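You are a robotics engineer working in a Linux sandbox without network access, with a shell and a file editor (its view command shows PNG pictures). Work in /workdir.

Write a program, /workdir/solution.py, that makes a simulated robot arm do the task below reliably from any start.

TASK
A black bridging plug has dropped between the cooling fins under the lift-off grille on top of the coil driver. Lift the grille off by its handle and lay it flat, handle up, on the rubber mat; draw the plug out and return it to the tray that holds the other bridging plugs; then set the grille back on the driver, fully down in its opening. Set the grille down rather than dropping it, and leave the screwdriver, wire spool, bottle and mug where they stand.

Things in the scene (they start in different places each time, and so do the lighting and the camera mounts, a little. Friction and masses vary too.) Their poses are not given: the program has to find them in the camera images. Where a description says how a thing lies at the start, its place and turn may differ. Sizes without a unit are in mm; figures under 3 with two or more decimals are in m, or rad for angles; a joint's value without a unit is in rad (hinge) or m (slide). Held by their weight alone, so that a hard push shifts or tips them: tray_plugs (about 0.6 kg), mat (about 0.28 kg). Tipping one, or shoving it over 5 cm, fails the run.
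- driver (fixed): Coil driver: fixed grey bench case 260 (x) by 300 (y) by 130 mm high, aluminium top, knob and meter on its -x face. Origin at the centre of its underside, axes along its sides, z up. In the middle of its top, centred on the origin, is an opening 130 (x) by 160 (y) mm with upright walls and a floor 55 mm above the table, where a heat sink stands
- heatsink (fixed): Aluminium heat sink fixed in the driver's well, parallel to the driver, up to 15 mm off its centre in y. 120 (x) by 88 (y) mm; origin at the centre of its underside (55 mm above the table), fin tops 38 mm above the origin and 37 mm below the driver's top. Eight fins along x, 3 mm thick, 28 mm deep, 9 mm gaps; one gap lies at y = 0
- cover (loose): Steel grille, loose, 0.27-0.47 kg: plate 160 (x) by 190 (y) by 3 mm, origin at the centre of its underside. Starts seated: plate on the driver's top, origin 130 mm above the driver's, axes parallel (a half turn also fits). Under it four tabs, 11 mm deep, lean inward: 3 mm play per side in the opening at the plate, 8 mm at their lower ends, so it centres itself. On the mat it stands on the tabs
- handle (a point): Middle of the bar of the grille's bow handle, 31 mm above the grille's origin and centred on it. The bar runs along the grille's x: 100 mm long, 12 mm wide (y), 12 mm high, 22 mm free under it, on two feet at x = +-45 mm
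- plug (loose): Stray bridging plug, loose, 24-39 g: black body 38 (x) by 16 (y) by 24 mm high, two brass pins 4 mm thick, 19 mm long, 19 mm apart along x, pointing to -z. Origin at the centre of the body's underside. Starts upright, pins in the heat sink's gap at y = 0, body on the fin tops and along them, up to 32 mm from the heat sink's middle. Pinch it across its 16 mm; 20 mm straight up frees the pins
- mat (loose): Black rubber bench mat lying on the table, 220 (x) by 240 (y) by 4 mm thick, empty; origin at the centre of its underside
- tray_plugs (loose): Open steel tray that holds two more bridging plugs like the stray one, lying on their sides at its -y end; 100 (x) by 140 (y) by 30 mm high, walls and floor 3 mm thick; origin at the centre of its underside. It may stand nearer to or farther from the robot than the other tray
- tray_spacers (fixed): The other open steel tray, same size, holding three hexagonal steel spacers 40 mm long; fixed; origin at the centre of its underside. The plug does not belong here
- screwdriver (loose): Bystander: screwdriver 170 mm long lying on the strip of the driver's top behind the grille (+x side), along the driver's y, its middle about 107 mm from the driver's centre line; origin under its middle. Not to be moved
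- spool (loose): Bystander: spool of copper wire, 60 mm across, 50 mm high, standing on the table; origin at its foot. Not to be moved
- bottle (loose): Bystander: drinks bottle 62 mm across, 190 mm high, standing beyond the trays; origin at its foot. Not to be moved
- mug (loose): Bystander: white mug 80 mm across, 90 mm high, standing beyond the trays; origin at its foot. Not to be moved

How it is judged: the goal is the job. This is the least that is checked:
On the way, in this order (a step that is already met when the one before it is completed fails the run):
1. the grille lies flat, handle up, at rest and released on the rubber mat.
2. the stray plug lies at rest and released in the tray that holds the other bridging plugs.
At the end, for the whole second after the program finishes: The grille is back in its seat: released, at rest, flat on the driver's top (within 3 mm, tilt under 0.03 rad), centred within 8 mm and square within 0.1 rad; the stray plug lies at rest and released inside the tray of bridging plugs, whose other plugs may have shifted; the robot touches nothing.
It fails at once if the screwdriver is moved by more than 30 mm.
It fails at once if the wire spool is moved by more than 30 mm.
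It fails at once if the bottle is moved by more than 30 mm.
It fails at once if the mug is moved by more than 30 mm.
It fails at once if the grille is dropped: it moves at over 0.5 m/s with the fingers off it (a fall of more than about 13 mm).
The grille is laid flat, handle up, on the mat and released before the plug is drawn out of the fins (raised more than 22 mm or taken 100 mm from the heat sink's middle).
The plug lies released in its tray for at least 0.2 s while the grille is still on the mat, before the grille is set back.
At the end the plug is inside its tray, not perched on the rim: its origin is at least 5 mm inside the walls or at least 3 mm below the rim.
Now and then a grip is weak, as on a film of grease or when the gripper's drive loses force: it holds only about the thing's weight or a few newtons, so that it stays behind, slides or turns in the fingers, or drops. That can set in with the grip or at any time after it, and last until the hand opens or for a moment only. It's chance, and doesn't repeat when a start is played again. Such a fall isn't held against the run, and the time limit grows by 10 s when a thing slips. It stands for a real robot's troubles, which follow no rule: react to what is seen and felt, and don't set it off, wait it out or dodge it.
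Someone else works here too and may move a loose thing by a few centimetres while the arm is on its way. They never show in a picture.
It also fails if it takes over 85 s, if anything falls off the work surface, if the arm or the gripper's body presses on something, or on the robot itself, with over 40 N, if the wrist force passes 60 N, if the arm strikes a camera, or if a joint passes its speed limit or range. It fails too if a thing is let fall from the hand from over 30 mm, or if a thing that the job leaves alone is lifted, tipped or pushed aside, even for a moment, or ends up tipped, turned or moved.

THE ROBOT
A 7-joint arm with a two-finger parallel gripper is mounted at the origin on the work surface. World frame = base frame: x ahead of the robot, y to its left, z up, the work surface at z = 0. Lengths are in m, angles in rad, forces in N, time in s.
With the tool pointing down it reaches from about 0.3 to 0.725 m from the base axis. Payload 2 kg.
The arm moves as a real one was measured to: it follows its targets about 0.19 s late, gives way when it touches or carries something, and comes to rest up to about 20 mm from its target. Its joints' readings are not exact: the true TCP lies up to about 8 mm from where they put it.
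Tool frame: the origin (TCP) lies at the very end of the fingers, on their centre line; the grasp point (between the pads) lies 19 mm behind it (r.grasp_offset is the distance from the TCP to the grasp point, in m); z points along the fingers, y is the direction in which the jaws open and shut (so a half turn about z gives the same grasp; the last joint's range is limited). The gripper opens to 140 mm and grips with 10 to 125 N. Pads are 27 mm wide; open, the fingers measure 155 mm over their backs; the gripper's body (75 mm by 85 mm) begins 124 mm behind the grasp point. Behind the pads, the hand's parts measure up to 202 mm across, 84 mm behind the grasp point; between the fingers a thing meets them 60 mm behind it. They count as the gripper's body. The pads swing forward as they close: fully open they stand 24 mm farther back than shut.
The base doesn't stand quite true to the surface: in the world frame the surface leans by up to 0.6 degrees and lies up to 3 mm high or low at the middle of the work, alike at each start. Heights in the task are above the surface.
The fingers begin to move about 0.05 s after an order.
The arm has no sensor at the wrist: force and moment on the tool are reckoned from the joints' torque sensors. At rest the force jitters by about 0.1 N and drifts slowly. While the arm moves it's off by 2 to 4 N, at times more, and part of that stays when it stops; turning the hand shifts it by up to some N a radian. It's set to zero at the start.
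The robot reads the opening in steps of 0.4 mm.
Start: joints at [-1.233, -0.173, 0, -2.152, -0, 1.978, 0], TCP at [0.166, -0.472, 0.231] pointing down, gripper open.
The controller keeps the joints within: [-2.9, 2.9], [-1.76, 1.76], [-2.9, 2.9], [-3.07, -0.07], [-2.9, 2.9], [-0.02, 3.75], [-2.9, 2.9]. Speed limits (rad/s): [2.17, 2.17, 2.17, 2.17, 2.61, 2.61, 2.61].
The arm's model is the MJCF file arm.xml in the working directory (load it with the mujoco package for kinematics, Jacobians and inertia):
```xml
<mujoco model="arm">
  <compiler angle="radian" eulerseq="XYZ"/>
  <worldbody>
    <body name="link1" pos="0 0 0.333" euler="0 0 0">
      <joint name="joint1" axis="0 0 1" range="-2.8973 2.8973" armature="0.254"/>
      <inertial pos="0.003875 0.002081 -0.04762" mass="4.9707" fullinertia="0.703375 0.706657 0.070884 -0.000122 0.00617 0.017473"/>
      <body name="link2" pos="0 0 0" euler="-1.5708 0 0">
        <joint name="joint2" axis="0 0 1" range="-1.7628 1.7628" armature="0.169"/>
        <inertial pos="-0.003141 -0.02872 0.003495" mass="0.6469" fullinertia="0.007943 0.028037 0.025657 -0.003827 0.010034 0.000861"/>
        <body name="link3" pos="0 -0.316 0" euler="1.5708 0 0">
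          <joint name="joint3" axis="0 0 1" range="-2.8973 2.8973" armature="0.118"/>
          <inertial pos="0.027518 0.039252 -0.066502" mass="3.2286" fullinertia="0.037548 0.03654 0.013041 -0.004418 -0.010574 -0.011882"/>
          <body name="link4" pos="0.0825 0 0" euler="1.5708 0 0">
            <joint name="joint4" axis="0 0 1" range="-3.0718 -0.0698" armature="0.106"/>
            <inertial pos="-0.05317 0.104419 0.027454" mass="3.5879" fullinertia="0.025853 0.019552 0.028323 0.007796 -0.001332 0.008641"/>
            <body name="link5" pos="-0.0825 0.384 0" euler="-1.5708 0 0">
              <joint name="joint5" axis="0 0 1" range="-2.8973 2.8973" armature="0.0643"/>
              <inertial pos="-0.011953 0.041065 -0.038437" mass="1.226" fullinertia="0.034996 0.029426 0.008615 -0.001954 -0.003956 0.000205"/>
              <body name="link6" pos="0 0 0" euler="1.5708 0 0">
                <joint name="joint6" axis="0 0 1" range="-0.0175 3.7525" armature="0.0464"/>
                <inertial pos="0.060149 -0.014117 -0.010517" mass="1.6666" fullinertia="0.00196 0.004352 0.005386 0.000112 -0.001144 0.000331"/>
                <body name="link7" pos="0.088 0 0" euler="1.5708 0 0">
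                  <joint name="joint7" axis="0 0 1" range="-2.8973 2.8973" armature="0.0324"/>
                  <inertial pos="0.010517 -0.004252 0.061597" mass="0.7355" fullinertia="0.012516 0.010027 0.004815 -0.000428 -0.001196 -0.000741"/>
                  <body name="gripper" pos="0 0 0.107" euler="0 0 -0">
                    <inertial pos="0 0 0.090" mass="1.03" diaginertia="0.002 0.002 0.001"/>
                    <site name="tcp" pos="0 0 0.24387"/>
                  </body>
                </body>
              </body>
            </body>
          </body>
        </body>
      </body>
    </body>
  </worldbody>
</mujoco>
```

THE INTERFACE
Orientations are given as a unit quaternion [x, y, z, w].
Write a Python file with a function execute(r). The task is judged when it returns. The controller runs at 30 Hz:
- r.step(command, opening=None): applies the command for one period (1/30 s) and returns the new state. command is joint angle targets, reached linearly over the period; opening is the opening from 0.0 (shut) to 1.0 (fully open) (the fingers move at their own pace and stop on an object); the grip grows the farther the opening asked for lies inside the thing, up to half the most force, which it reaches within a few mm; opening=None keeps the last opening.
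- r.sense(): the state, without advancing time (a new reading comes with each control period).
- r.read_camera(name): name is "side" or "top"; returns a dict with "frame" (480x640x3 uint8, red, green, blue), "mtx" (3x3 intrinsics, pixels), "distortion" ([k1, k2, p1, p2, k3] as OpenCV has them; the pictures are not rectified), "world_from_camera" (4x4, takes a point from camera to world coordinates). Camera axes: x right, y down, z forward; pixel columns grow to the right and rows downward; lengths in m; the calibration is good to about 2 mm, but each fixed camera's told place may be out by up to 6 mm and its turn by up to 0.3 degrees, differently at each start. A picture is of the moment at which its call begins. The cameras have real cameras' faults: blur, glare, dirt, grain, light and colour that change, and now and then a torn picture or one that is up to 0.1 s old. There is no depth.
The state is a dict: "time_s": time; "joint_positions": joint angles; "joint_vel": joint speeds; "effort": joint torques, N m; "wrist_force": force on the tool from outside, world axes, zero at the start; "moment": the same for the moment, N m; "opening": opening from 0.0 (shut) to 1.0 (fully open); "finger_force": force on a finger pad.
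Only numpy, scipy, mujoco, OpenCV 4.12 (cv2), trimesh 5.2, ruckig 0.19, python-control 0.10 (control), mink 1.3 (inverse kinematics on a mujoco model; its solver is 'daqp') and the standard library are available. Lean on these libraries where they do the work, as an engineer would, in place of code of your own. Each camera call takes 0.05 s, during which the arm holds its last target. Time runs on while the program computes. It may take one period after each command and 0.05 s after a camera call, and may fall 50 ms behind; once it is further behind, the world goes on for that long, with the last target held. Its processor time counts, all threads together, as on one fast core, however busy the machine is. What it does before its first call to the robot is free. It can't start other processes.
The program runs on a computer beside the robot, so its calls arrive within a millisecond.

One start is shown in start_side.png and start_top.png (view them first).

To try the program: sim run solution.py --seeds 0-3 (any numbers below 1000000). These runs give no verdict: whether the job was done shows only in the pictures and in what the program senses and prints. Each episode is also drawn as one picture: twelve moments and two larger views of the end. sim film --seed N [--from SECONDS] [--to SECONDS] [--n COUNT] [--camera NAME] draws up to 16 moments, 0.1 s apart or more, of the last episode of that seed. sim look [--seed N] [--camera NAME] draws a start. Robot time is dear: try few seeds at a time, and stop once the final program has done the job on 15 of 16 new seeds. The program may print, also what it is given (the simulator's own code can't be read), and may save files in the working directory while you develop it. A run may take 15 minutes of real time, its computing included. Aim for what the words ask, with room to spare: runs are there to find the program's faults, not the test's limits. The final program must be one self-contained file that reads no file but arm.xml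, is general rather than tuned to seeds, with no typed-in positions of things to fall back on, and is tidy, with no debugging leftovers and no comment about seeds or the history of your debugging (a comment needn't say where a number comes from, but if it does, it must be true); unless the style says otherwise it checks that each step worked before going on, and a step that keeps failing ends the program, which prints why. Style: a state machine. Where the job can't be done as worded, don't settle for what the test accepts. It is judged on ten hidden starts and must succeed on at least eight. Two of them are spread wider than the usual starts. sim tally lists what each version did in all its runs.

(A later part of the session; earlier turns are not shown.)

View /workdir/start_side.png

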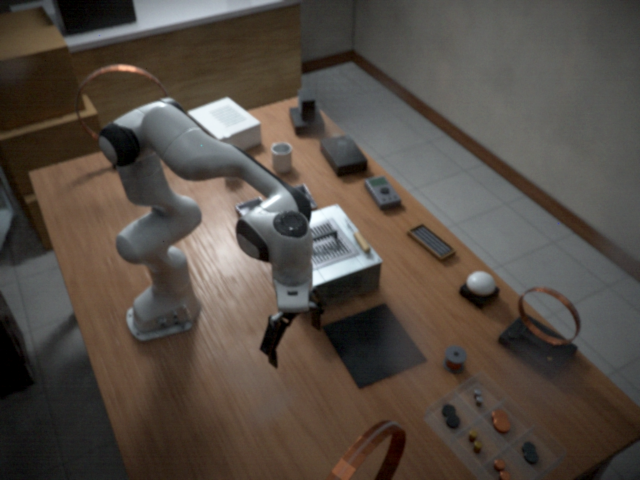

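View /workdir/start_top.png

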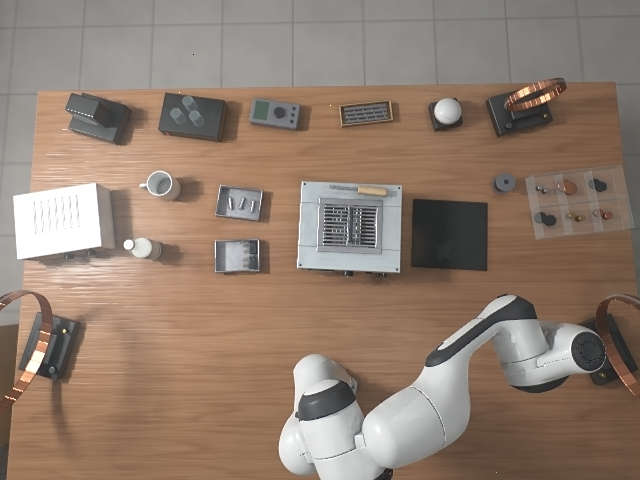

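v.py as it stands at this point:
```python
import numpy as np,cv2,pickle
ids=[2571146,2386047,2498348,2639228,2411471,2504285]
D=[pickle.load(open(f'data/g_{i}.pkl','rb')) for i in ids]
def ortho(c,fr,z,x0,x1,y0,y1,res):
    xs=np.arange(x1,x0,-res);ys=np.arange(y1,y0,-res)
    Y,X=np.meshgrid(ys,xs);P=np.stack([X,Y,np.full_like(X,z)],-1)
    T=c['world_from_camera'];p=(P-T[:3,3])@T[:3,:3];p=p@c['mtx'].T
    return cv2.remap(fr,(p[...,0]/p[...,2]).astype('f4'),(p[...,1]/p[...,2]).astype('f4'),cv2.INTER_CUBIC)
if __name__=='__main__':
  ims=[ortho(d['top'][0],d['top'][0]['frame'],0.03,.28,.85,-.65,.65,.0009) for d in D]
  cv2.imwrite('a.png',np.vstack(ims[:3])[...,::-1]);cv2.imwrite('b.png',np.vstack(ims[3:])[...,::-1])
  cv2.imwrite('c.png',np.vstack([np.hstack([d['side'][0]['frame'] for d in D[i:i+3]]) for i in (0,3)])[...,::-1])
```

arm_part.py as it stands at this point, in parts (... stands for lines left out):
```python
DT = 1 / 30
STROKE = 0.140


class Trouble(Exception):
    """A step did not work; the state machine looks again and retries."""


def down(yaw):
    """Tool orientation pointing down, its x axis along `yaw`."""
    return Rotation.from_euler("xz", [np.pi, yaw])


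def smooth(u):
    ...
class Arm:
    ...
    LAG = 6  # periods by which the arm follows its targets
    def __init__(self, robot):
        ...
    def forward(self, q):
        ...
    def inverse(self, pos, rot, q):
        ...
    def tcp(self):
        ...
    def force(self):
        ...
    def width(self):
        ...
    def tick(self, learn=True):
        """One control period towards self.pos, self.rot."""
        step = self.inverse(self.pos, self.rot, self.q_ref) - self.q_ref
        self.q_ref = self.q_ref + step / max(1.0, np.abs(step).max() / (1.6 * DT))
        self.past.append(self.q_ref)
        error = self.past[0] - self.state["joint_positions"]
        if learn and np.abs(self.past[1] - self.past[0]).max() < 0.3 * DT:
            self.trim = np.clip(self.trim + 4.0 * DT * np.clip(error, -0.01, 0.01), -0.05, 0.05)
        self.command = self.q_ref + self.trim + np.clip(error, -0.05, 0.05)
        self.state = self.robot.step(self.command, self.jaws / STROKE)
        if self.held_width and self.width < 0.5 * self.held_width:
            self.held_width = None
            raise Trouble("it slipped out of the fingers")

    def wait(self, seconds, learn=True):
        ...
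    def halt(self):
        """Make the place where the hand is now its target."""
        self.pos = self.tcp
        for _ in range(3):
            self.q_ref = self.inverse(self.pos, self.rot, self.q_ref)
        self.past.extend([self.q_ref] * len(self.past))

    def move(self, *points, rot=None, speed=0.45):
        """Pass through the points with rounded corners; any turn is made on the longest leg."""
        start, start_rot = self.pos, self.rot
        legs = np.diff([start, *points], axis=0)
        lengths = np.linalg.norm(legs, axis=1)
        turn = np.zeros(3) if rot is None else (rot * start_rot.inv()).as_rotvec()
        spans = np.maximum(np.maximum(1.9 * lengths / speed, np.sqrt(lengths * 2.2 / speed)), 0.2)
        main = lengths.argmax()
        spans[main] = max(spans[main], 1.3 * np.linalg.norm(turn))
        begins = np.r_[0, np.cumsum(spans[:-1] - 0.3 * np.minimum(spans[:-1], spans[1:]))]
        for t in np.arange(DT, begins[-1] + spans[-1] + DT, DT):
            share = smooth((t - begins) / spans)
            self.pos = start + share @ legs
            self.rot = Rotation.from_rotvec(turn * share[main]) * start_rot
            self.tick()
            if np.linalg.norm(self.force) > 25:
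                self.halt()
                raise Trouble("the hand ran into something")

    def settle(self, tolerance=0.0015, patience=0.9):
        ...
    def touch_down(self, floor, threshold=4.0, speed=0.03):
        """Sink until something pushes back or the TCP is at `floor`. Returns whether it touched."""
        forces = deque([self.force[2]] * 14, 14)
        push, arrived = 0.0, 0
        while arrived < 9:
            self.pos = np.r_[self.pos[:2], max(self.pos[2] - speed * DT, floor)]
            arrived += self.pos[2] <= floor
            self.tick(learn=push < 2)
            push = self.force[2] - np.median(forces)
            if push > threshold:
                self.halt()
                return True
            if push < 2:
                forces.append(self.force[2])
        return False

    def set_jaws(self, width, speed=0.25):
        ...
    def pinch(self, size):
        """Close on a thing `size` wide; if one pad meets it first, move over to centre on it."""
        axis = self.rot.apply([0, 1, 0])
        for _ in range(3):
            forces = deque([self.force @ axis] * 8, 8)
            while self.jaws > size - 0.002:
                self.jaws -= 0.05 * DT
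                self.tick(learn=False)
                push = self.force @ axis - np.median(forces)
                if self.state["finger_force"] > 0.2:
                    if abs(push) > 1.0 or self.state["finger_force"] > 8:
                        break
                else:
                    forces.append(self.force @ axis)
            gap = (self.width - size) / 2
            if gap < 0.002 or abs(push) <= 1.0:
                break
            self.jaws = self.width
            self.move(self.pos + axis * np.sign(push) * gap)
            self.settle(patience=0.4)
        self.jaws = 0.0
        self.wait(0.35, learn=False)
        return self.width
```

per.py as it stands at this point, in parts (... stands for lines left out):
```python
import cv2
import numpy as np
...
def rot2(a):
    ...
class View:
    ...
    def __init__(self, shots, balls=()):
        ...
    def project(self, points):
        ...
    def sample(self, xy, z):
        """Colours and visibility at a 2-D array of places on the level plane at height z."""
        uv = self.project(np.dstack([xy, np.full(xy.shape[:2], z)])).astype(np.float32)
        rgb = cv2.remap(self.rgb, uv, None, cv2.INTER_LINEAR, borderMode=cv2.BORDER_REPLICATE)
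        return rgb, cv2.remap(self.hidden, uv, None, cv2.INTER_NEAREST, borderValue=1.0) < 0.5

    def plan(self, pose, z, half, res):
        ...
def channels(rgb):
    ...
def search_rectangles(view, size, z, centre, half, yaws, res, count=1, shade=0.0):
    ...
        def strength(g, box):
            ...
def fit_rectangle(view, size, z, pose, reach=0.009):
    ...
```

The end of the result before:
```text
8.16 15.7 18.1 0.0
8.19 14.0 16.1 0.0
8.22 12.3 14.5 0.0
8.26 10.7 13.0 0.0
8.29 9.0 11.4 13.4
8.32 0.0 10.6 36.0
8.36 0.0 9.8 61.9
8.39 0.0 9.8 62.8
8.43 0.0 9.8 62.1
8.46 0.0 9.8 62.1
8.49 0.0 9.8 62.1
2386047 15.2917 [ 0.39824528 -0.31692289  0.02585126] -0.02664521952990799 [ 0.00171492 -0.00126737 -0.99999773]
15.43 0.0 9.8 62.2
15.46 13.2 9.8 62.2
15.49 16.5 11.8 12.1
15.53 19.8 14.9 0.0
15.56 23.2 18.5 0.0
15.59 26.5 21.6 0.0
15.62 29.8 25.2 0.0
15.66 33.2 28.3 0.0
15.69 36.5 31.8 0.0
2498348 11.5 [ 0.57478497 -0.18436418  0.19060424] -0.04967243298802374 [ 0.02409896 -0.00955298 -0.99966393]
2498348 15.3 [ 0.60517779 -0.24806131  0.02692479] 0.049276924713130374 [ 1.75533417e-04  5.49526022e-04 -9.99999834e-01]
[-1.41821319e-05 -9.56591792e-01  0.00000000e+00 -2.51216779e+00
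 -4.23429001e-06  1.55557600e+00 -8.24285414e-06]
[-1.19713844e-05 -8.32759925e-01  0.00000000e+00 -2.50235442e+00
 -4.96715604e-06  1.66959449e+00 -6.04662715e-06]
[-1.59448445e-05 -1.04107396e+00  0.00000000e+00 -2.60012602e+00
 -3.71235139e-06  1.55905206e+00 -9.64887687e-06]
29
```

```bash
cd /workdir; cat > solution.py <<'E'
"""Lift the grille off the coil driver, return the stray plug to its tray, set the grille back.

A state machine (Job) on top of a Cartesian arm controller (Arm) and model-based vision.
Poses on a level plane are arrays (x, y, yaw) as the top camera sees them; the offset between
that camera and the arm is felt out when the handle is first gripped.
"""
from collections import Counter, deque

import cv2
import mujoco
import numpy as np
from scipy.spatial.transform import Rotation

cv2.setNumThreads(1)

DT = 1 / 30
STROKE = 0.140

# Outlines (x, y) and heights above the table, m.
DRIVER, DRIVER_Z = (0.260, 0.300), 0.130
WELL, FIN_Z = (0.130, 0.160), 0.093
MAT, MAT_Z = (0.220, 0.240), 0.004
TRAY, TRAY_Z = (0.098, 0.138), 0.030
GRILLE, SEATED_Z, LAID_Z = (0.160, 0.190), 0.133, 0.018
HANDLE_WIDTH, HANDLE_HEIGHT = 0.012, 0.034
PLUG, PLUG_HEIGHT = (0.038, 0.016), 0.024

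REACH = (np.array([0.52, 0.0, 0.0]), (0.23, 0.60))  # centre and half size of the area searched
LOOKOUT = np.array([0.27, 0.0, 0.30])               # the arm hides nothing from here
TRAVEL_Z = 0.205                                    # fingertips clear the seated grille's handle


class Trouble(Exception):
    """A step did not work; the state machine looks again and retries."""


# ---------------------------------------------------------------------------- geometry

def rot2(a):
    return np.array([[np.cos(a), -np.sin(a)], [np.sin(a), np.cos(a)]])


def to_world(pose, local):
    return np.asarray(local) @ rot2(pose[2]).T + pose[:2]


def to_local(pose, xy):
    return (np.asarray(xy) - pose[:2]) @ rot2(pose[2])


def inside(pose, size, xy, margin=0.0):
    return np.all(np.abs(to_local(pose, xy)) <= np.divide(size, 2) + margin, axis=-1)


def corners(pose, size):
    return to_world(pose, np.array([[1, 1], [1, -1], [-1, -1], [-1, 1]]) * size / 2)


def box(pose, size, bottom, top):
    return np.array([[*xy, z] for xy in corners(pose, size) for z in (bottom, top)])


def half_turn(a):
    return (a + np.pi / 2) % np.pi - np.pi / 2


def down(yaw):
    """Tool orientation pointing down, its x axis along `yaw`."""
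    return Rotation.from_euler("xz", [np.pi, yaw])


def smooth(u):
    u = np.clip(u, 0, 1)
    return u ** 3 * (10 - 15 * u + 6 * u * u)


# ---------------------------------------------------------------------------- vision

class View:
    """The median of three pictures from one camera, and which of its pixels are hidden."""

    def __init__(self, shots, balls=(), solids=()):
        a, b, c = (shot["frame"] for shot in shots)
        frame = np.maximum(np.minimum(a, b), np.minimum(np.maximum(a, b), c))
        self.mtx = np.array(shots[0]["mtx"])
        self.pose = np.array(shots[0]["world_from_camera"])
        if np.any(shots[0]["distortion"]):
            frame = cv2.undistort(frame, self.mtx, np.array(shots[0]["distortion"]))
        self.rgb = frame.astype(np.float32)
        self.clear = np.ones(frame.shape[:2], np.uint8)
        for centre, radius in balls:
            depth = (centre - self.pose[:3, 3]) @ self.pose[:3, 2]
            u, v = self.project(centre)
            cv2.circle(self.clear, (int(u), int(v)), int(radius * self.mtx[0, 0] / depth + 2), 0, -1)
        for points in solids:
            cv2.fillConvexPoly(self.clear, cv2.convexHull(self.project(points).round().astype(np.int32)), 0)

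    def project(self, points):
        p = (points - self.pose[:3, 3]) @ self.pose[:3, :3] @ self.mtx.T
        return p[..., :2] / p[..., 2:]

    def sample(self, xy, z):
        """Colours and visibility at a 2-D array of places on the level plane at height z."""
        uv = self.project(np.dstack([xy, np.full(xy.shape[:2], z)])).astype(np.float32)
        return (cv2.remap(self.rgb, uv, None, cv2.INTER_LINEAR, borderMode=cv2.BORDER_REPLICATE),
                cv2.remap(self.clear, uv, None, cv2.INTER_NEAREST) > 0)

    def plan(self, pose, z, half, res):
        """Plan view about a pose, rows along its x and columns along its y: colours, visibility."""
        nx, ny = (int(round(h / res)) for h in half)
        axes = np.vstack([rot2(pose[2])[:, ::-1] * res, [0, 0]])
        origin = np.r_[to_world(pose, [-nx * res, -ny * res]), z] - self.pose[:3, 3]
        warp = self.mtx @ self.pose[:3, :3].T @ np.column_stack([axes, origin])
        shape = (2 * ny + 1, 2 * nx + 1)
        rgb = cv2.warpPerspective(self.rgb, warp, shape, flags=cv2.INTER_LINEAR | cv2.WARP_INVERSE_MAP,
                                  borderMode=cv2.BORDER_REPLICATE)
        return rgb, cv2.warpPerspective(self.clear, warp, shape, flags=cv2.WARP_INVERSE_MAP) > 0


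def grid(shape, res):
    """Local coordinates of the cells of a centred plan view."""
    return np.dstack(np.meshgrid(*((np.arange(n) - (n - 1) / 2) * res for n in shape[:2]), indexing="ij"))


def brightness(rgb):
    return cv2.transform(cv2.log(rgb + np.float32(20)), np.full((1, 3), 1 / 3))


def redness(rgb):
    return 2 * cv2.log((rgb[..., 0] + 20) / (rgb[..., 2] + 20))


def search(score_map, centre, half, turns, res, allowed=None):
    """Best pose within `half` of the centre; score_map(pose, half) scores the cells about a pose."""
    best = (-np.inf, centre)
    for turn in turns:
        pose = centre + [0, 0, turn]
        score = score_map(pose, np.abs(rot2(turn)) @ half)
        places = to_world(pose, grid(score.shape, res))
        valid = inside(centre, 2 * np.array(half), places, res / 2)
        score = np.where(valid & allowed(places) if allowed else valid, score, -np.inf)
        cell = np.unravel_index(score.argmax(), score.shape)
        if score[cell] > best[0]:
            best = (score[cell], np.r_[places[cell], pose[2]])
    return best


def find_rectangle(view, size, z, centre, half, turn, res=0.004, allowed=None):
    """Find a level rectangle with straight edges all round and no reddish wood inside: score, pose."""
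    nx, ny = (int(round(s / res / 2)) for s in size)

    def score_map(pose, window):
        rgb, seen = view.plan(pose, z, window + np.array([nx, ny]) * res, res)
        red = redness(rgb)
        image = cv2.GaussianBlur(cv2.merge([brightness(rgb), red]), (0, 0), 0.7)
        seen = seen.astype(np.float32)

        def edges(order, length):
            g = cv2.blur(cv2.Sobel(image, cv2.CV_32F, *order, scale=0.25) * seen[..., None], length)
            return np.sqrt(np.minimum(np.hypot(g[..., 0], g[..., 1]), 0.6))

        ex, ey = edges((0, 1), (2 * ny - 1, 1))[:, ny:-ny], edges((1, 0), (1, 2 * nx - 1))[nx:-nx]
        wood = np.clip(red / max(np.percentile(red[::4, ::4], 85), 0.5), 0, 1).astype(np.float32) * seen
        wood = cv2.blur(wood, (2 * ny - 1, 2 * nx - 1))[nx:-nx, ny:-ny]
        return (ex[:-2 * nx] + ex[2 * nx:] + ey[:, :-2 * ny] + ey[:, 2 * ny:]) / 4 - wood / 2

    turns = np.arange(-round(turn / 0.06), round(turn / 0.06) + 1) * 0.06
    score, pose = search(score_map, centre, half, turns, res, allowed)
    return score, fit_rectangle(view, size, z, pose)


def fit_rectangle(view, size, z, pose):
    """Refine a rectangle's pose by a robust fit to the edges near its outline."""
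    normals = np.repeat([[1.0, 0], [-1, 0], [0, 1], [0, -1]], 12, axis=0)
    points = (normals + normals[:, ::-1] * np.tile(np.linspace(-0.8, 0.8, 12), 4)[:, None]) * size / 2
    jac = np.column_stack([normals, points[:, 0] * normals[:, 1] - points[:, 1] * normals[:, 0]])
    for span in (0.011, 0.008, 0.007):
        steps = np.arange(-span, span + 1e-4, 0.0005)
        rays = points[:, None] + normals[:, None] * steps[:, None]
        change, usable = 0, True
        for aside in (-0.003, 0, 0.003):
            rgb, seen = view.sample(to_world(pose, rays + aside * normals[:, None, ::-1]), z)
            profile = np.dstack([rgb.mean(axis=2), 2 * (rgb[..., 0] - rgb[..., 2])]) / (rgb.mean() + 20)
            change, usable = change + (profile[:, 8:] - profile[:, :-8]) / 3, usable & seen.all(axis=1)
        change = np.linalg.norm(change, axis=2)
        offset = steps[4:-4][change.argmax(axis=1)]
        weight = usable = usable & (change.max(axis=1) > 0.04)
        for scale in (0.004, 0.003, 0.002, 0.0015, 0.0015):
            normal = jac.T @ (jac * weight[:, None]) + np.diag([0.3, 0.3, 0.002])
            delta = np.linalg.solve(normal, jac.T @ (weight * offset))
            weight = usable / (1 + ((offset - jac @ delta) / scale) ** 2)
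        pose = np.r_[to_world(pose, delta[:2]), pose[2] + delta[2]]
    return pose


def grille_pattern(res):
    """The grille from above: a bright frame round two rows of ten dark slots, the handle left out."""
    shape = [2 * int(round((s / 2 - 0.004) / res)) + 1 for s in GRILLE]
    x, y = np.abs(grid(shape, res)).transpose(2, 0, 1)
    bars = 0.45 + 0.55 * np.cos(2 * np.pi * x / 0.0113)
    pattern = np.where((x < 0.0565) & (y < 0.076), bars, 1.0)
    handle = (y < 0.016) & (x < 0.064)
    pattern[handle] = pattern[~handle].mean()
    return pattern.astype(np.float32)


def find_grille(view, z, centre, half, turn, allowed=None):
    """Find the grille's plate lying about level at height z: correlation, pose."""
    for res, step in ((0.0025, 0.06), (0.001, 0.012)):
        pattern = grille_pattern(res)

        def score_map(pose, window):
            rgb, _ = view.plan(pose, z, window + (np.array(pattern.shape) - 1) / 2 * res, res)
            return cv2.matchTemplate(brightness(rgb), pattern, cv2.TM_CCOEFF_NORMED)

        turns = np.arange(-round(turn / step), round(turn / step) + 1) * step
        score, centre = search(score_map, centre, half, turns, res, allowed)
        half, turn, allowed = (0.014, 0.004), 0.036, None
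    return score, centre


def plug_tray_score(view, tray):
    """High for dark bodies and brass pins at the -y end, low for bright spacers along the middle."""
    rgb, _ = view.plan(tray, 0.015, (0.036, 0.062), 0.002)
    light, y = brightness(rgb), grid(rgb.shape, 0.002)[0, :, 1]
    yellow = np.log((rgb[..., 0] + rgb[..., 1] + 40) / (2 * rgb[..., 2] + 40))
    bodies, pins, middle = (y > -0.060) & (y < -0.044), (y > -0.038) & (y < -0.026), (y > -0.014) & (y < 0.040)
    clutter = np.abs(np.diff(light[10:-10, middle].mean(axis=0))).mean()
    return (light[:, middle].mean() - light[:, bodies].mean()
            + 6 * (yellow[:, pins].mean() - yellow[:, middle].mean()) - 6 * clutter)


def find_heat_sink(view, driver):
    """The heat sink's y in the driver: a bright band of eight fins on the well's dark floor."""
    rgb, _ = view.plan(driver, FIN_Z, (0.040, 0.070), 0.001)
    profile = brightness(rgb).mean(axis=0)
    y = np.abs(np.arange(-52, 53))
    band = np.where(y <= 35, 0, np.where(y <= 43, 1 / 16, -1 / 18))
    fins = np.where(y <= 42, -np.cos(2 * np.pi * y / 12) / 42, 0)
    return (np.correlate(profile, band + fins - fins.mean(), "valid").argmax() - 18) * 0.001


def well_darkness(view, driver):
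    """How much darker than the fins around it a plug-sized patch is, per mm cell over the well."""
    opening = find_rectangle(view, WELL, DRIVER_Z, driver, (0.028, 0.028), 0.0, 0.002)[1]
    rgb, _ = view.plan(np.r_[opening[:2], driver[2]], FIN_Z + 0.019, (0.065, 0.060), 0.001)
    light = brightness(rgb)
    body = cv2.blur(light, (13, 33))
    flank = cv2.blur(light, (12, 33))
    flanks = (np.roll(flank, 24, axis=1) + np.roll(flank, -24, axis=1)) / 2
    return (flanks + np.median(light[25:-25], axis=0).mean()) / 2 - body


def find_plug_in_gap(darkness, gap_y):
    """The upright plug's x in the driver, and the contrast there."""
    column = int(round(gap_y * 1000)) + darkness.shape[1] // 2
    along = darkness[30:-30, column - 1:column + 2].mean(axis=1)
    return (along.argmax() - 35) * 0.001, along.max() - np.median(along)


def find_new_dark_thing(now, before, z, allowed):
    """The plug-sized patch at height z that has darkened most between two views: darkening, pose."""
    res = 0.002
    (new, seen), (old, _) = (view.plan(REACH[0], z, REACH[1], res) for view in (now, before))
    change = brightness(old) - brightness(new)
    places = to_world(REACH[0], grid(change.shape, res))
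    change = (change - cv2.blur(change, (61, 61))) * seen
    score = np.where(allowed(places), cv2.blur(change, (11, 11)), -np.inf)
    cell = np.unravel_index(score.argmax(), score.shape)
    near = np.linalg.norm(places - places[cell], axis=2) < 0.032
    blob = places[near & (change >= 0.7 * score[cell])]
    if len(blob) < 10:
        return 0.0, np.r_[places[cell], 0.0]
    axis = np.linalg.eigh(np.cov(blob.T))[1][:, 1]
    return score[cell], np.r_[blob.mean(axis=0), half_turn(np.arctan2(axis[1], axis[0]))]


def tray_gain(now, tray, before, tray_before):
    """How much the darkest new plug-sized patch inside the tray has darkened."""
    new, old = (brightness(view.plan(pose, 0.015, (0.042, 0.062), 0.002)[0])
                for view, pose in ((now, tray), (before, tray_before)))
    change = old - new
    return cv2.blur(change - np.median(change), (11, 9))[3:-3, 16:-3].max()


# ---------------------------------------------------------------------------- the arm

class Arm:
    """Cartesian motion with an outer PID loop on the joints, which takes out friction and sag."""

    def __init__(self, robot):
        self.robot = robot
        self.model = mujoco.MjModel.from_xml_path("arm.xml")
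        self.data = mujoco.MjData(self.model)
        self.state = robot.sense()
        self.q_ref = np.array(self.state["joint_positions"])
        self.pos, self.rot = self.forward(self.q_ref)
        self.q_due = self.q_ref
        self.queue = deque([self.q_ref] * 4, 4)
        self.trim = np.zeros(7)
        self.jaws = STROKE
        self.held_width = None

    def forward(self, q):
        self.data.qpos[:] = q
        mujoco.mj_kinematics(self.model, self.data)
        return self.data.site_xpos[0].copy(), Rotation.from_matrix(self.data.site_xmat[0].reshape(3, 3))

    def inverse(self, q):
        """Damped Newton steps from q to the target pose; joint 3 stays put, which keeps the elbow up."""
        jac = np.zeros((6, 7))
        for _ in range(2):
            pos, rot = self.forward(q)
            mujoco.mj_comPos(self.model, self.data)
            mujoco.mj_jacSite(self.model, self.data, jac[:3], jac[3:], 0)
            jac[:, 2] = 0
            error = np.r_[self.pos - pos, (self.rot * rot.inv()).as_rotvec()]
            q = q + jac.T @ np.linalg.solve(jac @ jac.T + 1e-4 * np.eye(6), error)
        return np.clip(q, self.model.jnt_range[:, 0] + 0.15, self.model.jnt_range[:, 1] - 0.15)

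    def balls(self):
        """Spheres (centre, radius) that cover the forearm and the hand."""
        tcp = self.tcp
        elbow, wrist, flange = (self.data.body(name).xpos for name in ("link4", "link5", "gripper"))
        head = self.data.body("link7").xpos
        bulge = self.data.body("link5").xmat.reshape(3, 3)[:, 1]
        chains = [(elbow, wrist, 0.07), ((elbow + wrist) / 2 + 0.04 * bulge, wrist + 0.08 * bulge, 0.055),
                  (wrist, head + [0, 0, 0.04], 0.06), (head, flange, 0.06), (flange, tcp + [0, 0, 0.11], 0.065),
                  (tcp + [0, 0, 0.08], tcp + [0, 0, 0.01], 0.02 + self.width / 2)]
        return [(point, radius) for a, b, radius in chains for point in np.linspace(a, b, 7)]

    @property
    def tcp(self):
        return self.forward(self.state["joint_positions"])[0]

    @property
    def yaw(self):
        x, y, _ = self.rot.apply([1, 0, 0])
        return np.arctan2(y, x)

    @property
    def force(self):
        return np.array(self.state["wrist_force"])

    @property
    def width(self):
        return self.state["opening"] * STROKE

    def tick(self, learn=True):
        """One control period towards the target pose. q_due is where the lagging arm should be by now."""
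        step = self.inverse(self.q_ref) - self.q_ref
        self.q_ref = self.q_ref + step / max(1.0, np.abs(step).max() / (1.6 * DT))
        self.queue.append(self.q_ref)
        speed = 0.35 * (self.queue[0] - self.q_due) / DT
        self.q_due = self.q_due + speed * DT
        error = self.q_due - self.state["joint_positions"]
        if learn and np.abs(speed).max() < 0.3:
            self.trim = np.clip(self.trim + 4.5 * DT * np.clip(error, -0.01, 0.01), -0.06, 0.06)
        feedback = np.clip(1.2 * error + 0.17 * (speed - self.state["joint_vel"]), -0.06, 0.06)
        self.state = self.robot.step(self.q_ref + self.trim + feedback, self.jaws / STROKE)
        if self.held_width and self.width < 0.4 * self.held_width:
            self.held_width = None
            raise Trouble("it slipped out of the fingers")

    def wait(self, seconds, learn=True):
        for _ in range(round(seconds / DT)):
            self.tick(learn)

    def halt(self):
        """Make the place where the hand is now its target."""
        self.pos = self.tcp
        self.q_ref = self.q_due = self.inverse(self.q_ref)
        self.queue.extend([self.q_ref] * 4)

    def move(self, *points, yaw=None, speed=0.6, guard=True):
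        """Pass through the points with rounded corners; any turn is made on the longest level leg."""
        start, start_yaw = self.pos, self.yaw
        legs = np.diff([start, *points], axis=0)
        lengths = np.linalg.norm(legs, axis=1)
        turn = 0.0 if yaw is None else yaw - start_yaw
        spans = np.maximum(np.maximum(1.9 * lengths / speed, np.sqrt(lengths * 2.4 / speed)), 0.25)
        main = np.linalg.norm(legs[:, :2], axis=1).argmax()
        spans[main] = max(spans[main], 1.2 * abs(turn))
        begins = np.r_[0, np.cumsum(spans[:-1] - 0.4 * np.minimum(spans[:-1], spans[1:]))]
        for t in np.arange(DT, begins[-1] + spans[-1] + DT, DT):
            share = smooth((t - begins) / spans)
            self.pos, self.rot = start + share @ legs, down(start_yaw + turn * share[main])
            self.tick()
            if guard and np.linalg.norm(self.force) > 28:
                self.halt()
                raise Trouble("the hand ran into something")

    def above(self, z):
        return np.r_[self.pos[:2], z]

    def settle(self, tolerance=0.002, patience=0.7):
        self.wait(0.27)
        for _ in range(round(patience / DT)):
            if np.linalg.norm(self.tcp - self.pos) < tolerance:
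                return
            self.tick()

    def touch_down(self, floor, slow_below=np.inf):
        """Sink until something pushes back or the TCP is at `floor`.

        Returns the vertical force as it read just before the touch, or None if nothing was touched.
        """
        history = deque([self.force[2]] * 20, 20)
        push, pushing, arrived = 0.0, 0, 0
        while arrived < 10:
            speed = 0.035 if self.pos[2] < slow_below else 0.07
            self.pos = self.above(max(self.pos[2] - speed * DT, floor))
            arrived += self.pos[2] <= floor
            self.tick(learn=push < 2)
            free = np.median(list(history)[:14])
            history.append(self.force[2])
            push = self.force[2] - free
            pushing = pushing + 1 if push > 3.5 else 0
            if pushing >= 3 or push > 12:
                self.halt()
                return free
        return None

    def bed_down(self, free):
        """Ease the grip and press lightly, so that the thing held turns flat and finds its seat."""
        self.jaws = self.width + 0.0008
        heights = deque([np.inf] * 7, 7)
        for _ in range(90):
            if self.state["finger_force"] > 22:
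                self.jaws += 0.00012
            push = self.force[2] - free
            self.pos = self.pos - [0, 0, np.clip((9 - push) * 0.0002, -0.0005, 0.001)]
            self.tick(learn=False)
            heights.append(self.tcp[2])
            if push > 6.5 and heights[0] - heights[-1] < 0.0006 and self.state["finger_force"] <= 22:
                return
        raise Trouble("it finds nothing firm to rest on")

    def release(self, width):
        """Open slowly at first, while the target comes back to the hand to take the pressure off."""
        self.held_width = None
        self.halt()
        start = self.width
        self.jaws = max(self.jaws, start)
        while self.jaws < width:
            self.jaws = min(width, self.jaws + (0.02 if self.jaws < start + 0.005 else 0.15) * DT)
            self.tick(learn=False)
        self.wait(0.1, learn=False)

    def pinch(self, size, widest):
        """Close on a thing `size` wide; if one pad meets it first, move over to centre on it."""
        axis = self.rot.apply([0, 1, 0])
        for _ in range(3):
            history = deque([self.force @ axis] * 8, 8)
            one_sided = False
            while self.jaws > size - 0.003 and not one_sided and self.state["finger_force"] < 12:
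                self.jaws -= 0.055 * DT
                self.tick(learn=False)
                push, pad = self.force @ axis - np.median(history), self.state["finger_force"]
                one_sided = pad > 0.2 and abs(push) > max(1.0, 0.5 * pad)
                if pad <= 0.2:
                    history.append(self.force @ axis)
            gap = (self.width - size) / 2
            if not one_sided or gap < 0.002:
                break
            self.jaws = self.width
            self.move(self.pos + axis * np.sign(push) * gap)
            self.settle(patience=0.3)
        self.jaws = 0.0
        self.wait(0.3, learn=False)
        if not size - 0.007 < self.width < widest:
            raise Trouble(f"the fingers closed to {self.width * 1000:.0f} mm")
        if self.state["finger_force"] < 30:
            raise Trouble("the grip is weak")
        self.held_width = self.width


# ---------------------------------------------------------------------------- the job

class Job:
    """The state machine: each state is a method that returns the next one, or None at the end."""

    MAX_VISITS = 4

    def __init__(self, robot):
        self.robot = robot
        self.arm = Arm(robot)
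        self.top = self.side = None           # latest views
        self.driver = self.mat = self.tray = None
        self.grille = self.grille_z = None
        self.seat = None                      # the seated grille as the top camera sees it
        self.seat_grip = None                 # hand (x, y, z) when it holds the seated grille
        self.laid_grip = None                 # hand (x, y, yaw) when it let go on the mat
        self.offset = np.zeros(3)             # arm minus camera (x, y, z)
        self.mat_offset = None                # arm minus camera (x, y, yaw) at the mat
        self.plug = self.plug_rest = None     # the plug's pose, and the height of what it rests on
        self.plug_upright = True
        self.before_plug = None               # top view and tray pose before the plug was touched
        self.plug_stowed = False
        self.check = self.check_start         # where to resume after trouble

    def run(self):
        state, visits = self.survey, Counter()
        while state:
            name = state.__name__
            visits[name, self.plug_stowed] += 1
            if visits[name, self.plug_stowed] > self.MAX_VISITS:
                print(f"Giving up: {name} keeps failing.")
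                return
            self.say(name)
            try:
                state = state()
            except Trouble as trouble:
                self.say(f"{name} failed: {trouble}")
                state = state if state == self.survey else self.recover
        self.say("Done: the plug is in its tray and the grille is seated.")

    def say(self, text):
        print(f"{self.arm.state['time_s']:5.1f} s  {text}")

    # ---- helpers

    def look(self, camera, solids=()):
        return View([self.robot.read_camera(camera) for _ in range(3)], self.arm.balls(), solids)

    def look_from_afar(self):
        """Draw the arm back out of both cameras' way and take a picture from above."""
        arm = self.arm
        if np.linalg.norm(arm.pos - LOOKOUT) > 0.01:
            arm.move(arm.above(max(arm.pos[2], TRAVEL_Z + 0.01)), LOOKOUT, yaw=0.0, speed=0.7)
            arm.wait(0.3)
        self.top = self.look("top")

    def hand_at(self, xy, z):
        return np.r_[xy, z] + self.offset

    def follow(self, view, size, z, pose):
        """Find a loose thing again that may have been moved a few centimetres."""
        score, found = find_rectangle(view, size, z, pose, (0.065, 0.065), 0.3)
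        return found if score > 0.12 else pose

    def seen_from_side(self, size, z, pose):
        """Where the side camera puts a thing that the top camera has at `pose`."""
        return find_rectangle(self.side, size, z, pose, (0.03, 0.03), 0.0, 0.003)[1]

    def locate_grille(self, expected, z):
        """Find the grille near where it should be, or else anywhere on the driver or the table."""
        def on_driver(xy):
            return inside(self.driver, DRIVER, xy)

        def on_table(xy):
            return ~inside(self.driver, DRIVER, xy, 0.06)

        found = [(*find_grille(self.top, z, expected, (0.03, 0.03), 0.18), z)]
        if found[0][0] < 0.6:
            found.append((*find_grille(self.top, SEATED_Z + 0.007, self.driver, (0.13, 0.15), 0.7, on_driver),
                          SEATED_Z + 0.007))
            between = np.r_[(self.driver[:2] + 3 * self.mat[:2]) / 4, self.mat[2]]
            found.append((*find_grille(self.top, LAID_Z, between, (0.2, 0.22), 0.8, on_table), LAID_Z))
        score, pose, z = max(found, key=lambda f: f[0])
        if score < 0.35:
            raise Trouble("the grille is nowhere to be seen lying flat")
        self.grille, self.grille_z = np.r_[pose[:2], half_turn(pose[2])], z

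    def grille_is_seated(self):
        return (self.grille_z > DRIVER_Z and np.abs(to_local(self.seat, self.grille[:2])).max() < 0.005
                and abs(half_turn(self.grille[2] - self.seat[2])) < 0.07)

    def clear_of_screwdriver(self, xy):
        """A place on the way between the seat and xy that keeps the grille off the driver's back strip."""
        local = to_local(self.driver, xy)
        share = min(0.7, 0.17 / max(abs(local[1]), 1e-3))
        return to_world(self.driver, [min(local[0] * share, 0.0), local[1] * share])

    def ground(self, xy):
        """Height of what lies under the places xy."""
        height = np.where(inside(self.driver, DRIVER, xy), DRIVER_Z, 0.0)
        height = np.where(inside(self.driver, WELL, xy), FIN_Z, height)
        for tray in (self.tray, self.other_tray):
            height = np.where(inside(tray, TRAY, xy, 0.002), TRAY_Z, height)
            height = np.where(inside(tray, TRAY, xy, -0.003), 0.003, height)
        return height

    def grip_yaw(self, plug, rest):
        """The hand's yaw for a fallen plug: square to it, unless the fingers have more room otherwise."""
        footprint = grid((5, 5), 1.0).reshape(-1, 2) / 2

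        def cost(turn):
            hand = plug + [0, 0, turn]
            fingers = self.ground(to_world(hand, footprint * [0.018, 0.044])) > rest + 0.005
            knuckles = self.ground(to_world(hand, footprint * [0.025, 0.085])) > rest + 0.08
            return fingers.sum() + knuckles.sum() + abs(np.sin(2 * turn)) - 0.1 * abs(np.sin(turn))

        return half_turn(plug[2] + min(np.arange(8) * np.pi / 8, key=cost) - 0.4) + 0.4

    # ---- states

    def survey(self):
        """Find the driver, the mat and the trays, and tell the trays apart."""
        self.top = self.look("top")
        taken = []

        def free(xy):
            return ~np.any([inside(pose, size, xy, 0.035) for pose, size in taken], axis=0) if taken else True

        for name, size, z, res in (("driver", DRIVER, DRIVER_Z, 0.006), ("mat", MAT, MAT_Z, 0.006),
                                   ("tray", TRAY, TRAY_Z, 0.004), ("second tray", TRAY, TRAY_Z, 0.004)):
            score, pose = find_rectangle(self.top, size, z, *REACH, 0.7, res, free)
            if score < 0.3:
                raise Trouble(f"the {name} is not to be seen")
            taken.append((pose, size))
        self.driver, self.mat, *trays = (pose for pose, _ in taken)
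        self.other_tray, self.tray = sorted(trays, key=lambda tray: plug_tray_score(self.top, tray))
        self.seat = find_grille(self.top, SEATED_Z, self.driver, (0.004, 0.004), 0.0)[1]
        if np.linalg.norm(self.seat[:2] - self.driver[:2]) > 0.005:
            self.seat = self.driver
        self.grille, self.grille_z = self.driver, SEATED_Z
        return self.grip_grille

    def grip_grille(self):
        """Straddle the handle, feel for the plate, and pinch the bar."""
        arm, grille, z = self.arm, self.grille, self.grille_z
        on_table = z < DRIVER_Z
        offset = self.mat_offset if on_table and self.mat_offset is not None else np.r_[self.offset[:2], 0.0]
        hand = grille + offset
        hover = z + self.offset[2] + HANDLE_HEIGHT + 0.025
        if on_table:
            self.side = self.look("side")
            reference = self.seen_from_side(GRILLE, z, grille)
        arm.jaws = 0.07
        arm.move(np.r_[hand[:2], max(TRAVEL_Z, hover)], np.r_[hand[:2], hover], yaw=hand[2], speed=0.7)
        arm.settle(0.003)
        if on_table:
            shift = self.follow(self.look("side"), GRILLE, z, reference) - reference
            if np.linalg.norm(shift[:2]) > 0.006 or abs(shift[2]) > 0.06:
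                self.say("the grille has been moved")
                hand = hand + shift
                arm.move(np.r_[hand[:2], hover], yaw=hand[2])
                arm.settle()
        elif not self.plug_stowed:
            self.top, self.side = self.look("top", [box(self.driver, DRIVER, 0, DRIVER_Z)]), self.look("side")
            self.mat = self.follow(self.top, MAT, MAT_Z, self.mat)

        plate = z + self.offset[2]
        if arm.touch_down(plate - 0.025, slow_below=plate + 0.016) is None:
            raise Trouble("no plate under the fingers")
        touched = arm.tcp[2]
        if touched > plate + 0.02:
            raise Trouble("a finger landed on the handle")
        arm.move(np.r_[hand[:2], touched + 0.008], guard=False)
        arm.settle(patience=0.3)
        arm.pinch(HANDLE_WIDTH, 0.018)
        if not self.plug_stowed and self.grille_is_seated():
            self.seat_grip = arm.tcp
            self.offset = np.r_[self.seat_grip[:2] - grille[:2], touched + 0.004 - SEATED_Z]
        if self.seat_grip is None:
            self.seat_grip = self.hand_at(self.driver[:2], SEATED_Z + 0.004)
        return self.seat_grille if self.plug_stowed else self.lay_grille

    def lay_grille(self):
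        """Carry the grille to the mat, see that the mat is still there, and set it down."""
        arm = self.arm
        reference = self.seen_from_side(MAT, MAT_Z, self.mat)
        carry = self.seat_grip[2] + 0.05
        rest = self.seat_grip[2] - SEATED_Z + LAID_Z
        target = self.mat[:2] + self.offset[:2]
        path = [np.r_[target, rest + 0.06]]
        if self.grille_z > DRIVER_Z:
            via = self.clear_of_screwdriver(self.mat[:2]) + self.offset[:2]
            path = [arm.above(carry), np.r_[via, carry], np.r_[target, carry], *path]
        else:
            path = [arm.above(rest + 0.06), *path]
        arm.move(*path, yaw=self.mat[2], speed=0.42)
        arm.settle(0.003)

        held = np.r_[reference[:2], self.mat[2]]
        view = self.look("side", [box(held, np.add(GRILLE, 0.02), LAID_Z + 0.04, LAID_Z + 0.065)])
        shift = self.follow(view, MAT, MAT_Z, reference) - reference
        if np.linalg.norm(shift[:2]) > 0.007:
            self.say("the mat has been moved")
            self.mat = self.mat + shift
            arm.move(np.r_[target + shift[:2], arm.pos[2]], yaw=self.mat[2], speed=0.3)
            arm.settle(0.003)

        self.set_grille_down(rest)
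        self.laid_grip = np.r_[arm.tcp[:2], arm.yaw]
        self.grille, self.grille_z = self.mat, LAID_Z
        arm.release(0.045)
        self.check = self.check_mat
        return self.check_mat

    def set_grille_down(self, rest):
        free = self.arm.touch_down(rest - 0.02, slow_below=rest + 0.02)
        if free is None:
            raise Trouble("the grille met nothing on the way down")
        self.arm.bed_down(free)

    def check_start(self):
        """The grille did not get to the mat: see where it is."""
        self.look_from_afar()
        return self.check_mat

    def check_mat(self):
        """Go on to the plug only if the grille lies wholly on the mat."""
        self.look_from_afar()
        self.locate_grille(self.grille, self.grille_z)
        self.mat = self.follow(self.top, MAT, MAT_Z, self.mat)
        if self.laid_grip is not None and self.grille_z < DRIVER_Z:
            offset = self.laid_grip - self.grille
            if np.linalg.norm(offset[:2] - self.offset[:2]) < 0.009 and abs(offset[2]) < 0.06:
                self.mat_offset = offset
        self.laid_grip = None
        if self.grille_z > DRIVER_Z or not inside(self.mat, MAT, corners(self.grille, GRILLE), 0.004).all():
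            self.say("the grille is not on the mat")
            return self.grip_grille
        self.check = self.check_plug
        return self.check_plug

    def check_plug(self):
        """Find the plug: in its tray, fallen on the way, or in the well."""
        if self.before_plug:
            self.look_from_afar()
        self.tray = self.follow(self.top, TRAY, TRAY_Z, self.tray)
        self.side = self.look("side")
        if self.before_plug:
            before, tray_before = self.before_plug
            gain = tray_gain(self.top, self.tray, before, tray_before)
            fallen = [(*find_new_dark_thing(self.top, before, rest + 0.012, self.open_ground(rest, tray_before)), rest)
                      for rest in (0.0, DRIVER_Z)]
            darkening, pose, rest = max(fallen, key=lambda f: f[0])
            if gain > 0.2 and gain > 0.6 * darkening:
                self.plug_stowed = True
                self.check = self.check_seat
                return self.check_seat
            if darkening > 0.25:
                self.say("the plug has fallen")
                self.plug, self.plug_rest, self.plug_upright = pose, rest, False
                return self.grip_plug
        else:
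            self.before_plug = self.top, self.tray

        gap_y = find_heat_sink(self.top, self.driver)
        darkness = well_darkness(self.top, self.driver) + well_darkness(self.side, self.driver)
        x, _ = find_plug_in_gap(darkness, gap_y)
        self.plug, self.plug_rest = np.r_[to_world(self.driver, [x, gap_y]), self.driver[2]], FIN_Z
        self.plug_upright = True
        return self.grip_plug

    def open_ground(self, rest, tray_before):
        """A test for places at height `rest` where a fallen plug could be told from things that move."""
        def allowed(xy):
            if rest == DRIVER_Z:
                return inside(self.driver, DRIVER, xy) & ~inside(self.driver, WELL, xy)
            return ~(inside(self.driver, DRIVER, xy, 0.01) | inside(self.mat, MAT, xy, 0.06)
                     | inside(self.tray, TRAY, xy, 0.005) | inside(tray_before, TRAY, xy, 0.005))
        return allowed

    def grip_plug(self):
        """Straddle the plug with the fingertips just above what it rests on, and pinch it."""
        arm, plug, rest = self.arm, self.plug, self.plug_rest
        yaw = plug[2] if self.plug_upright else self.grip_yaw(plug, rest)
        hover = self.hand_at(plug[:2], rest + PLUG_HEIGHT + 0.022)
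        arm.jaws = 0.05 if self.plug_upright else 0.066
        arm.move(np.r_[hover[:2], TRAVEL_Z], hover, yaw=yaw, speed=0.7)
        arm.settle()
        floor = rest + self.offset[2] + 0.004
        if arm.touch_down(floor, slow_below=floor + 0.03) is not None:
            if arm.tcp[2] > floor + 0.009:
                raise Trouble("a finger landed on top of something")
            arm.move(arm.pos + [0, 0, 0.005], guard=False)
        arm.pinch(PLUG[1], 0.05)
        return self.stow_plug

    def stow_plug(self):
        """Carry the plug to the free end of its tray, jaws across the tray, and lay it down there."""
        arm = self.arm

        def spot():
            return self.hand_at(to_world(self.tray, [-0.008, 0.020]), 0.095), self.tray[2] + np.pi / 2

        hover, yaw = spot()
        carry = DRIVER_Z + self.offset[2] + 0.055
        arm.move(arm.above(carry), np.r_[hover[:2], carry], hover, yaw=yaw, speed=0.42)
        arm.settle(0.003)
        tray = self.follow(self.look("top", [box(self.driver, DRIVER, 0, DRIVER_Z)]), TRAY, TRAY_Z, self.tray)
        if np.linalg.norm(tray[:2] - self.tray[:2]) > 0.006:
            self.say("the tray has been moved")
            self.tray = tray
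            hover, yaw = spot()
            arm.move(hover, yaw=yaw, speed=0.3)
            arm.settle()
        arm.touch_down(self.offset[2] - 0.005, slow_below=self.offset[2] + 0.055)
        if arm.tcp[2] - self.offset[2] > 0.047:
            arm.move(hover, guard=False)
            self.say("the plug met the rim")
            self.look_from_afar()
            self.tray = self.follow(self.top, TRAY, TRAY_Z, self.tray)
            return self.stow_plug
        on_pins = arm.width < 0.02 and arm.tcp[2] - self.offset[2] > 0.015
        arm.release(arm.width + 0.013)
        if on_pins:
            # Left alone it would balance on its pins: a sideways nudge lays it down.
            arm.move(arm.pos + np.r_[rot2(self.tray[2]) @ [0.015, 0.0], 0.004], speed=0.15)
        arm.move(arm.pos + [0, 0, 0.03], speed=0.2)
        return self.check_plug

    def seat_grille(self):
        """Carry the grille back to where it was taken from and press it home."""
        arm, seat = self.arm, self.seat_grip
        carry = seat[2] + 0.05
        yaw = self.driver[2] + (0.0 if self.mat_offset is None else self.mat_offset[2])
        path = [arm.above(carry), np.r_[seat[:2], carry], seat + [0, 0, 0.035]]
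        if self.grille_z < DRIVER_Z:
            path.insert(1, np.r_[self.clear_of_screwdriver(self.grille[:2]) + self.offset[:2], carry])
        arm.move(*path, yaw=yaw, speed=0.42)
        arm.settle(0.0015)
        self.set_grille_down(seat[2])
        self.grille, self.grille_z = self.seat, SEATED_Z
        arm.release(0.045)
        return self.check_seat

    def check_seat(self):
        """Finish if the grille is seated; otherwise fetch it from where it lies."""
        self.look_from_afar()
        self.locate_grille(self.grille, self.grille_z)
        return None if self.grille_is_seated() else self.grip_grille

    def recover(self):
        """After trouble: put down whatever is still held, let go, and look again."""
        arm = self.arm
        arm.wait(0.2)
        if arm.held_width:
            arm.move(arm.pos + [0, 0, 0.01], guard=False)
            free = arm.touch_down(self.offset[2] - 0.005)
            if free is not None:
                arm.bed_down(free)
        if arm.width > 0.003:
            arm.release(max(arm.width, min(arm.width + 0.02, 0.05)))
        arm.move(arm.pos + [0, 0, 0.02], guard=False)
        return self.check


def execute(r):
    Job(r).run()
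E
cat > t6.py <<'E'
import solution as S,numpy as np,cv2,pickle,time
from v import D
np.set_printoptions(precision=4,suppress=True,linewidth=170)
class R:
    def __init__(s,shots):s.sh=shots;s.i=0
    def sense(s):return D[0]['s']
    def read_camera(s,n):s.i+=1;return s.sh[s.i%len(s.sh)]
sets=[d['top'] for d in D]+[[dict(D[5]['top'][0],frame=cv2.imread(f'pics/look_{k}.png')[...,::-1].copy())] for k in range(10,34)]
ims=[]
for sh in sets:
    j=S.Job(R(sh));t=time.process_time()
    try:j.survey()
    except S.Trouble as e:print(e);continue
    v=j.top;print(round(time.process_time()-t,2),j.driver,j.seat-j.driver,np.array([S.find_grille(v,.133,j.driver,(.03,.03),.18)[0],S.plug_tray_score(v,j.tray),S.plug_tray_score(v,j.other_tray)]),j.tray,j.mat)
    im=v.rgb.astype('u1').copy()
    for p,s,z,c in ((j.driver,S.DRIVER,.13,(0,0,255)),(j.mat,S.MAT,.004,(255,255,0)),(j.tray,S.TRAY,.03,(0,255,0)),(j.other_tray,S.TRAY,.03,(255,0,0))):
        cv2.polylines(im,[(v.project(np.c_[S.corners(p,s),[z]*4])*16).astype('i4')],True,c,1,cv2.LINE_AA,4)
    ims.append(im[105:325,100:550])
while len(ims)%4:ims.append(ims[0]*0)
cv2.imwrite('a.png',np.vstack([np.hstack(ims[i:i+4]) for i in range(0,len(ims),4)])[...,::-1])
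E
python t6.py
```

View /workdir/a.png

```text
[ WARN:0@0.834] global loadsave.cpp:275 findDecoder imread_('pics/look_26.png'): can't open/read file: check file path/integrity
Traceback (most recent call last):
  File "/workdir/t6.py", line 8, in <module>
    sets=[d['top'] for d in D]+[[dict(D[5]['top'][0],frame=cv2.imread(f'pics/look_{k}.png')[...,::-1].copy())] for k in range(10,34)]
                                                           ~~~~~~~~~~~~~~~~~~~~~~~~~~~~~~~~^^^^^^^^^^
TypeError: 'NoneType' object is not subscriptable
```

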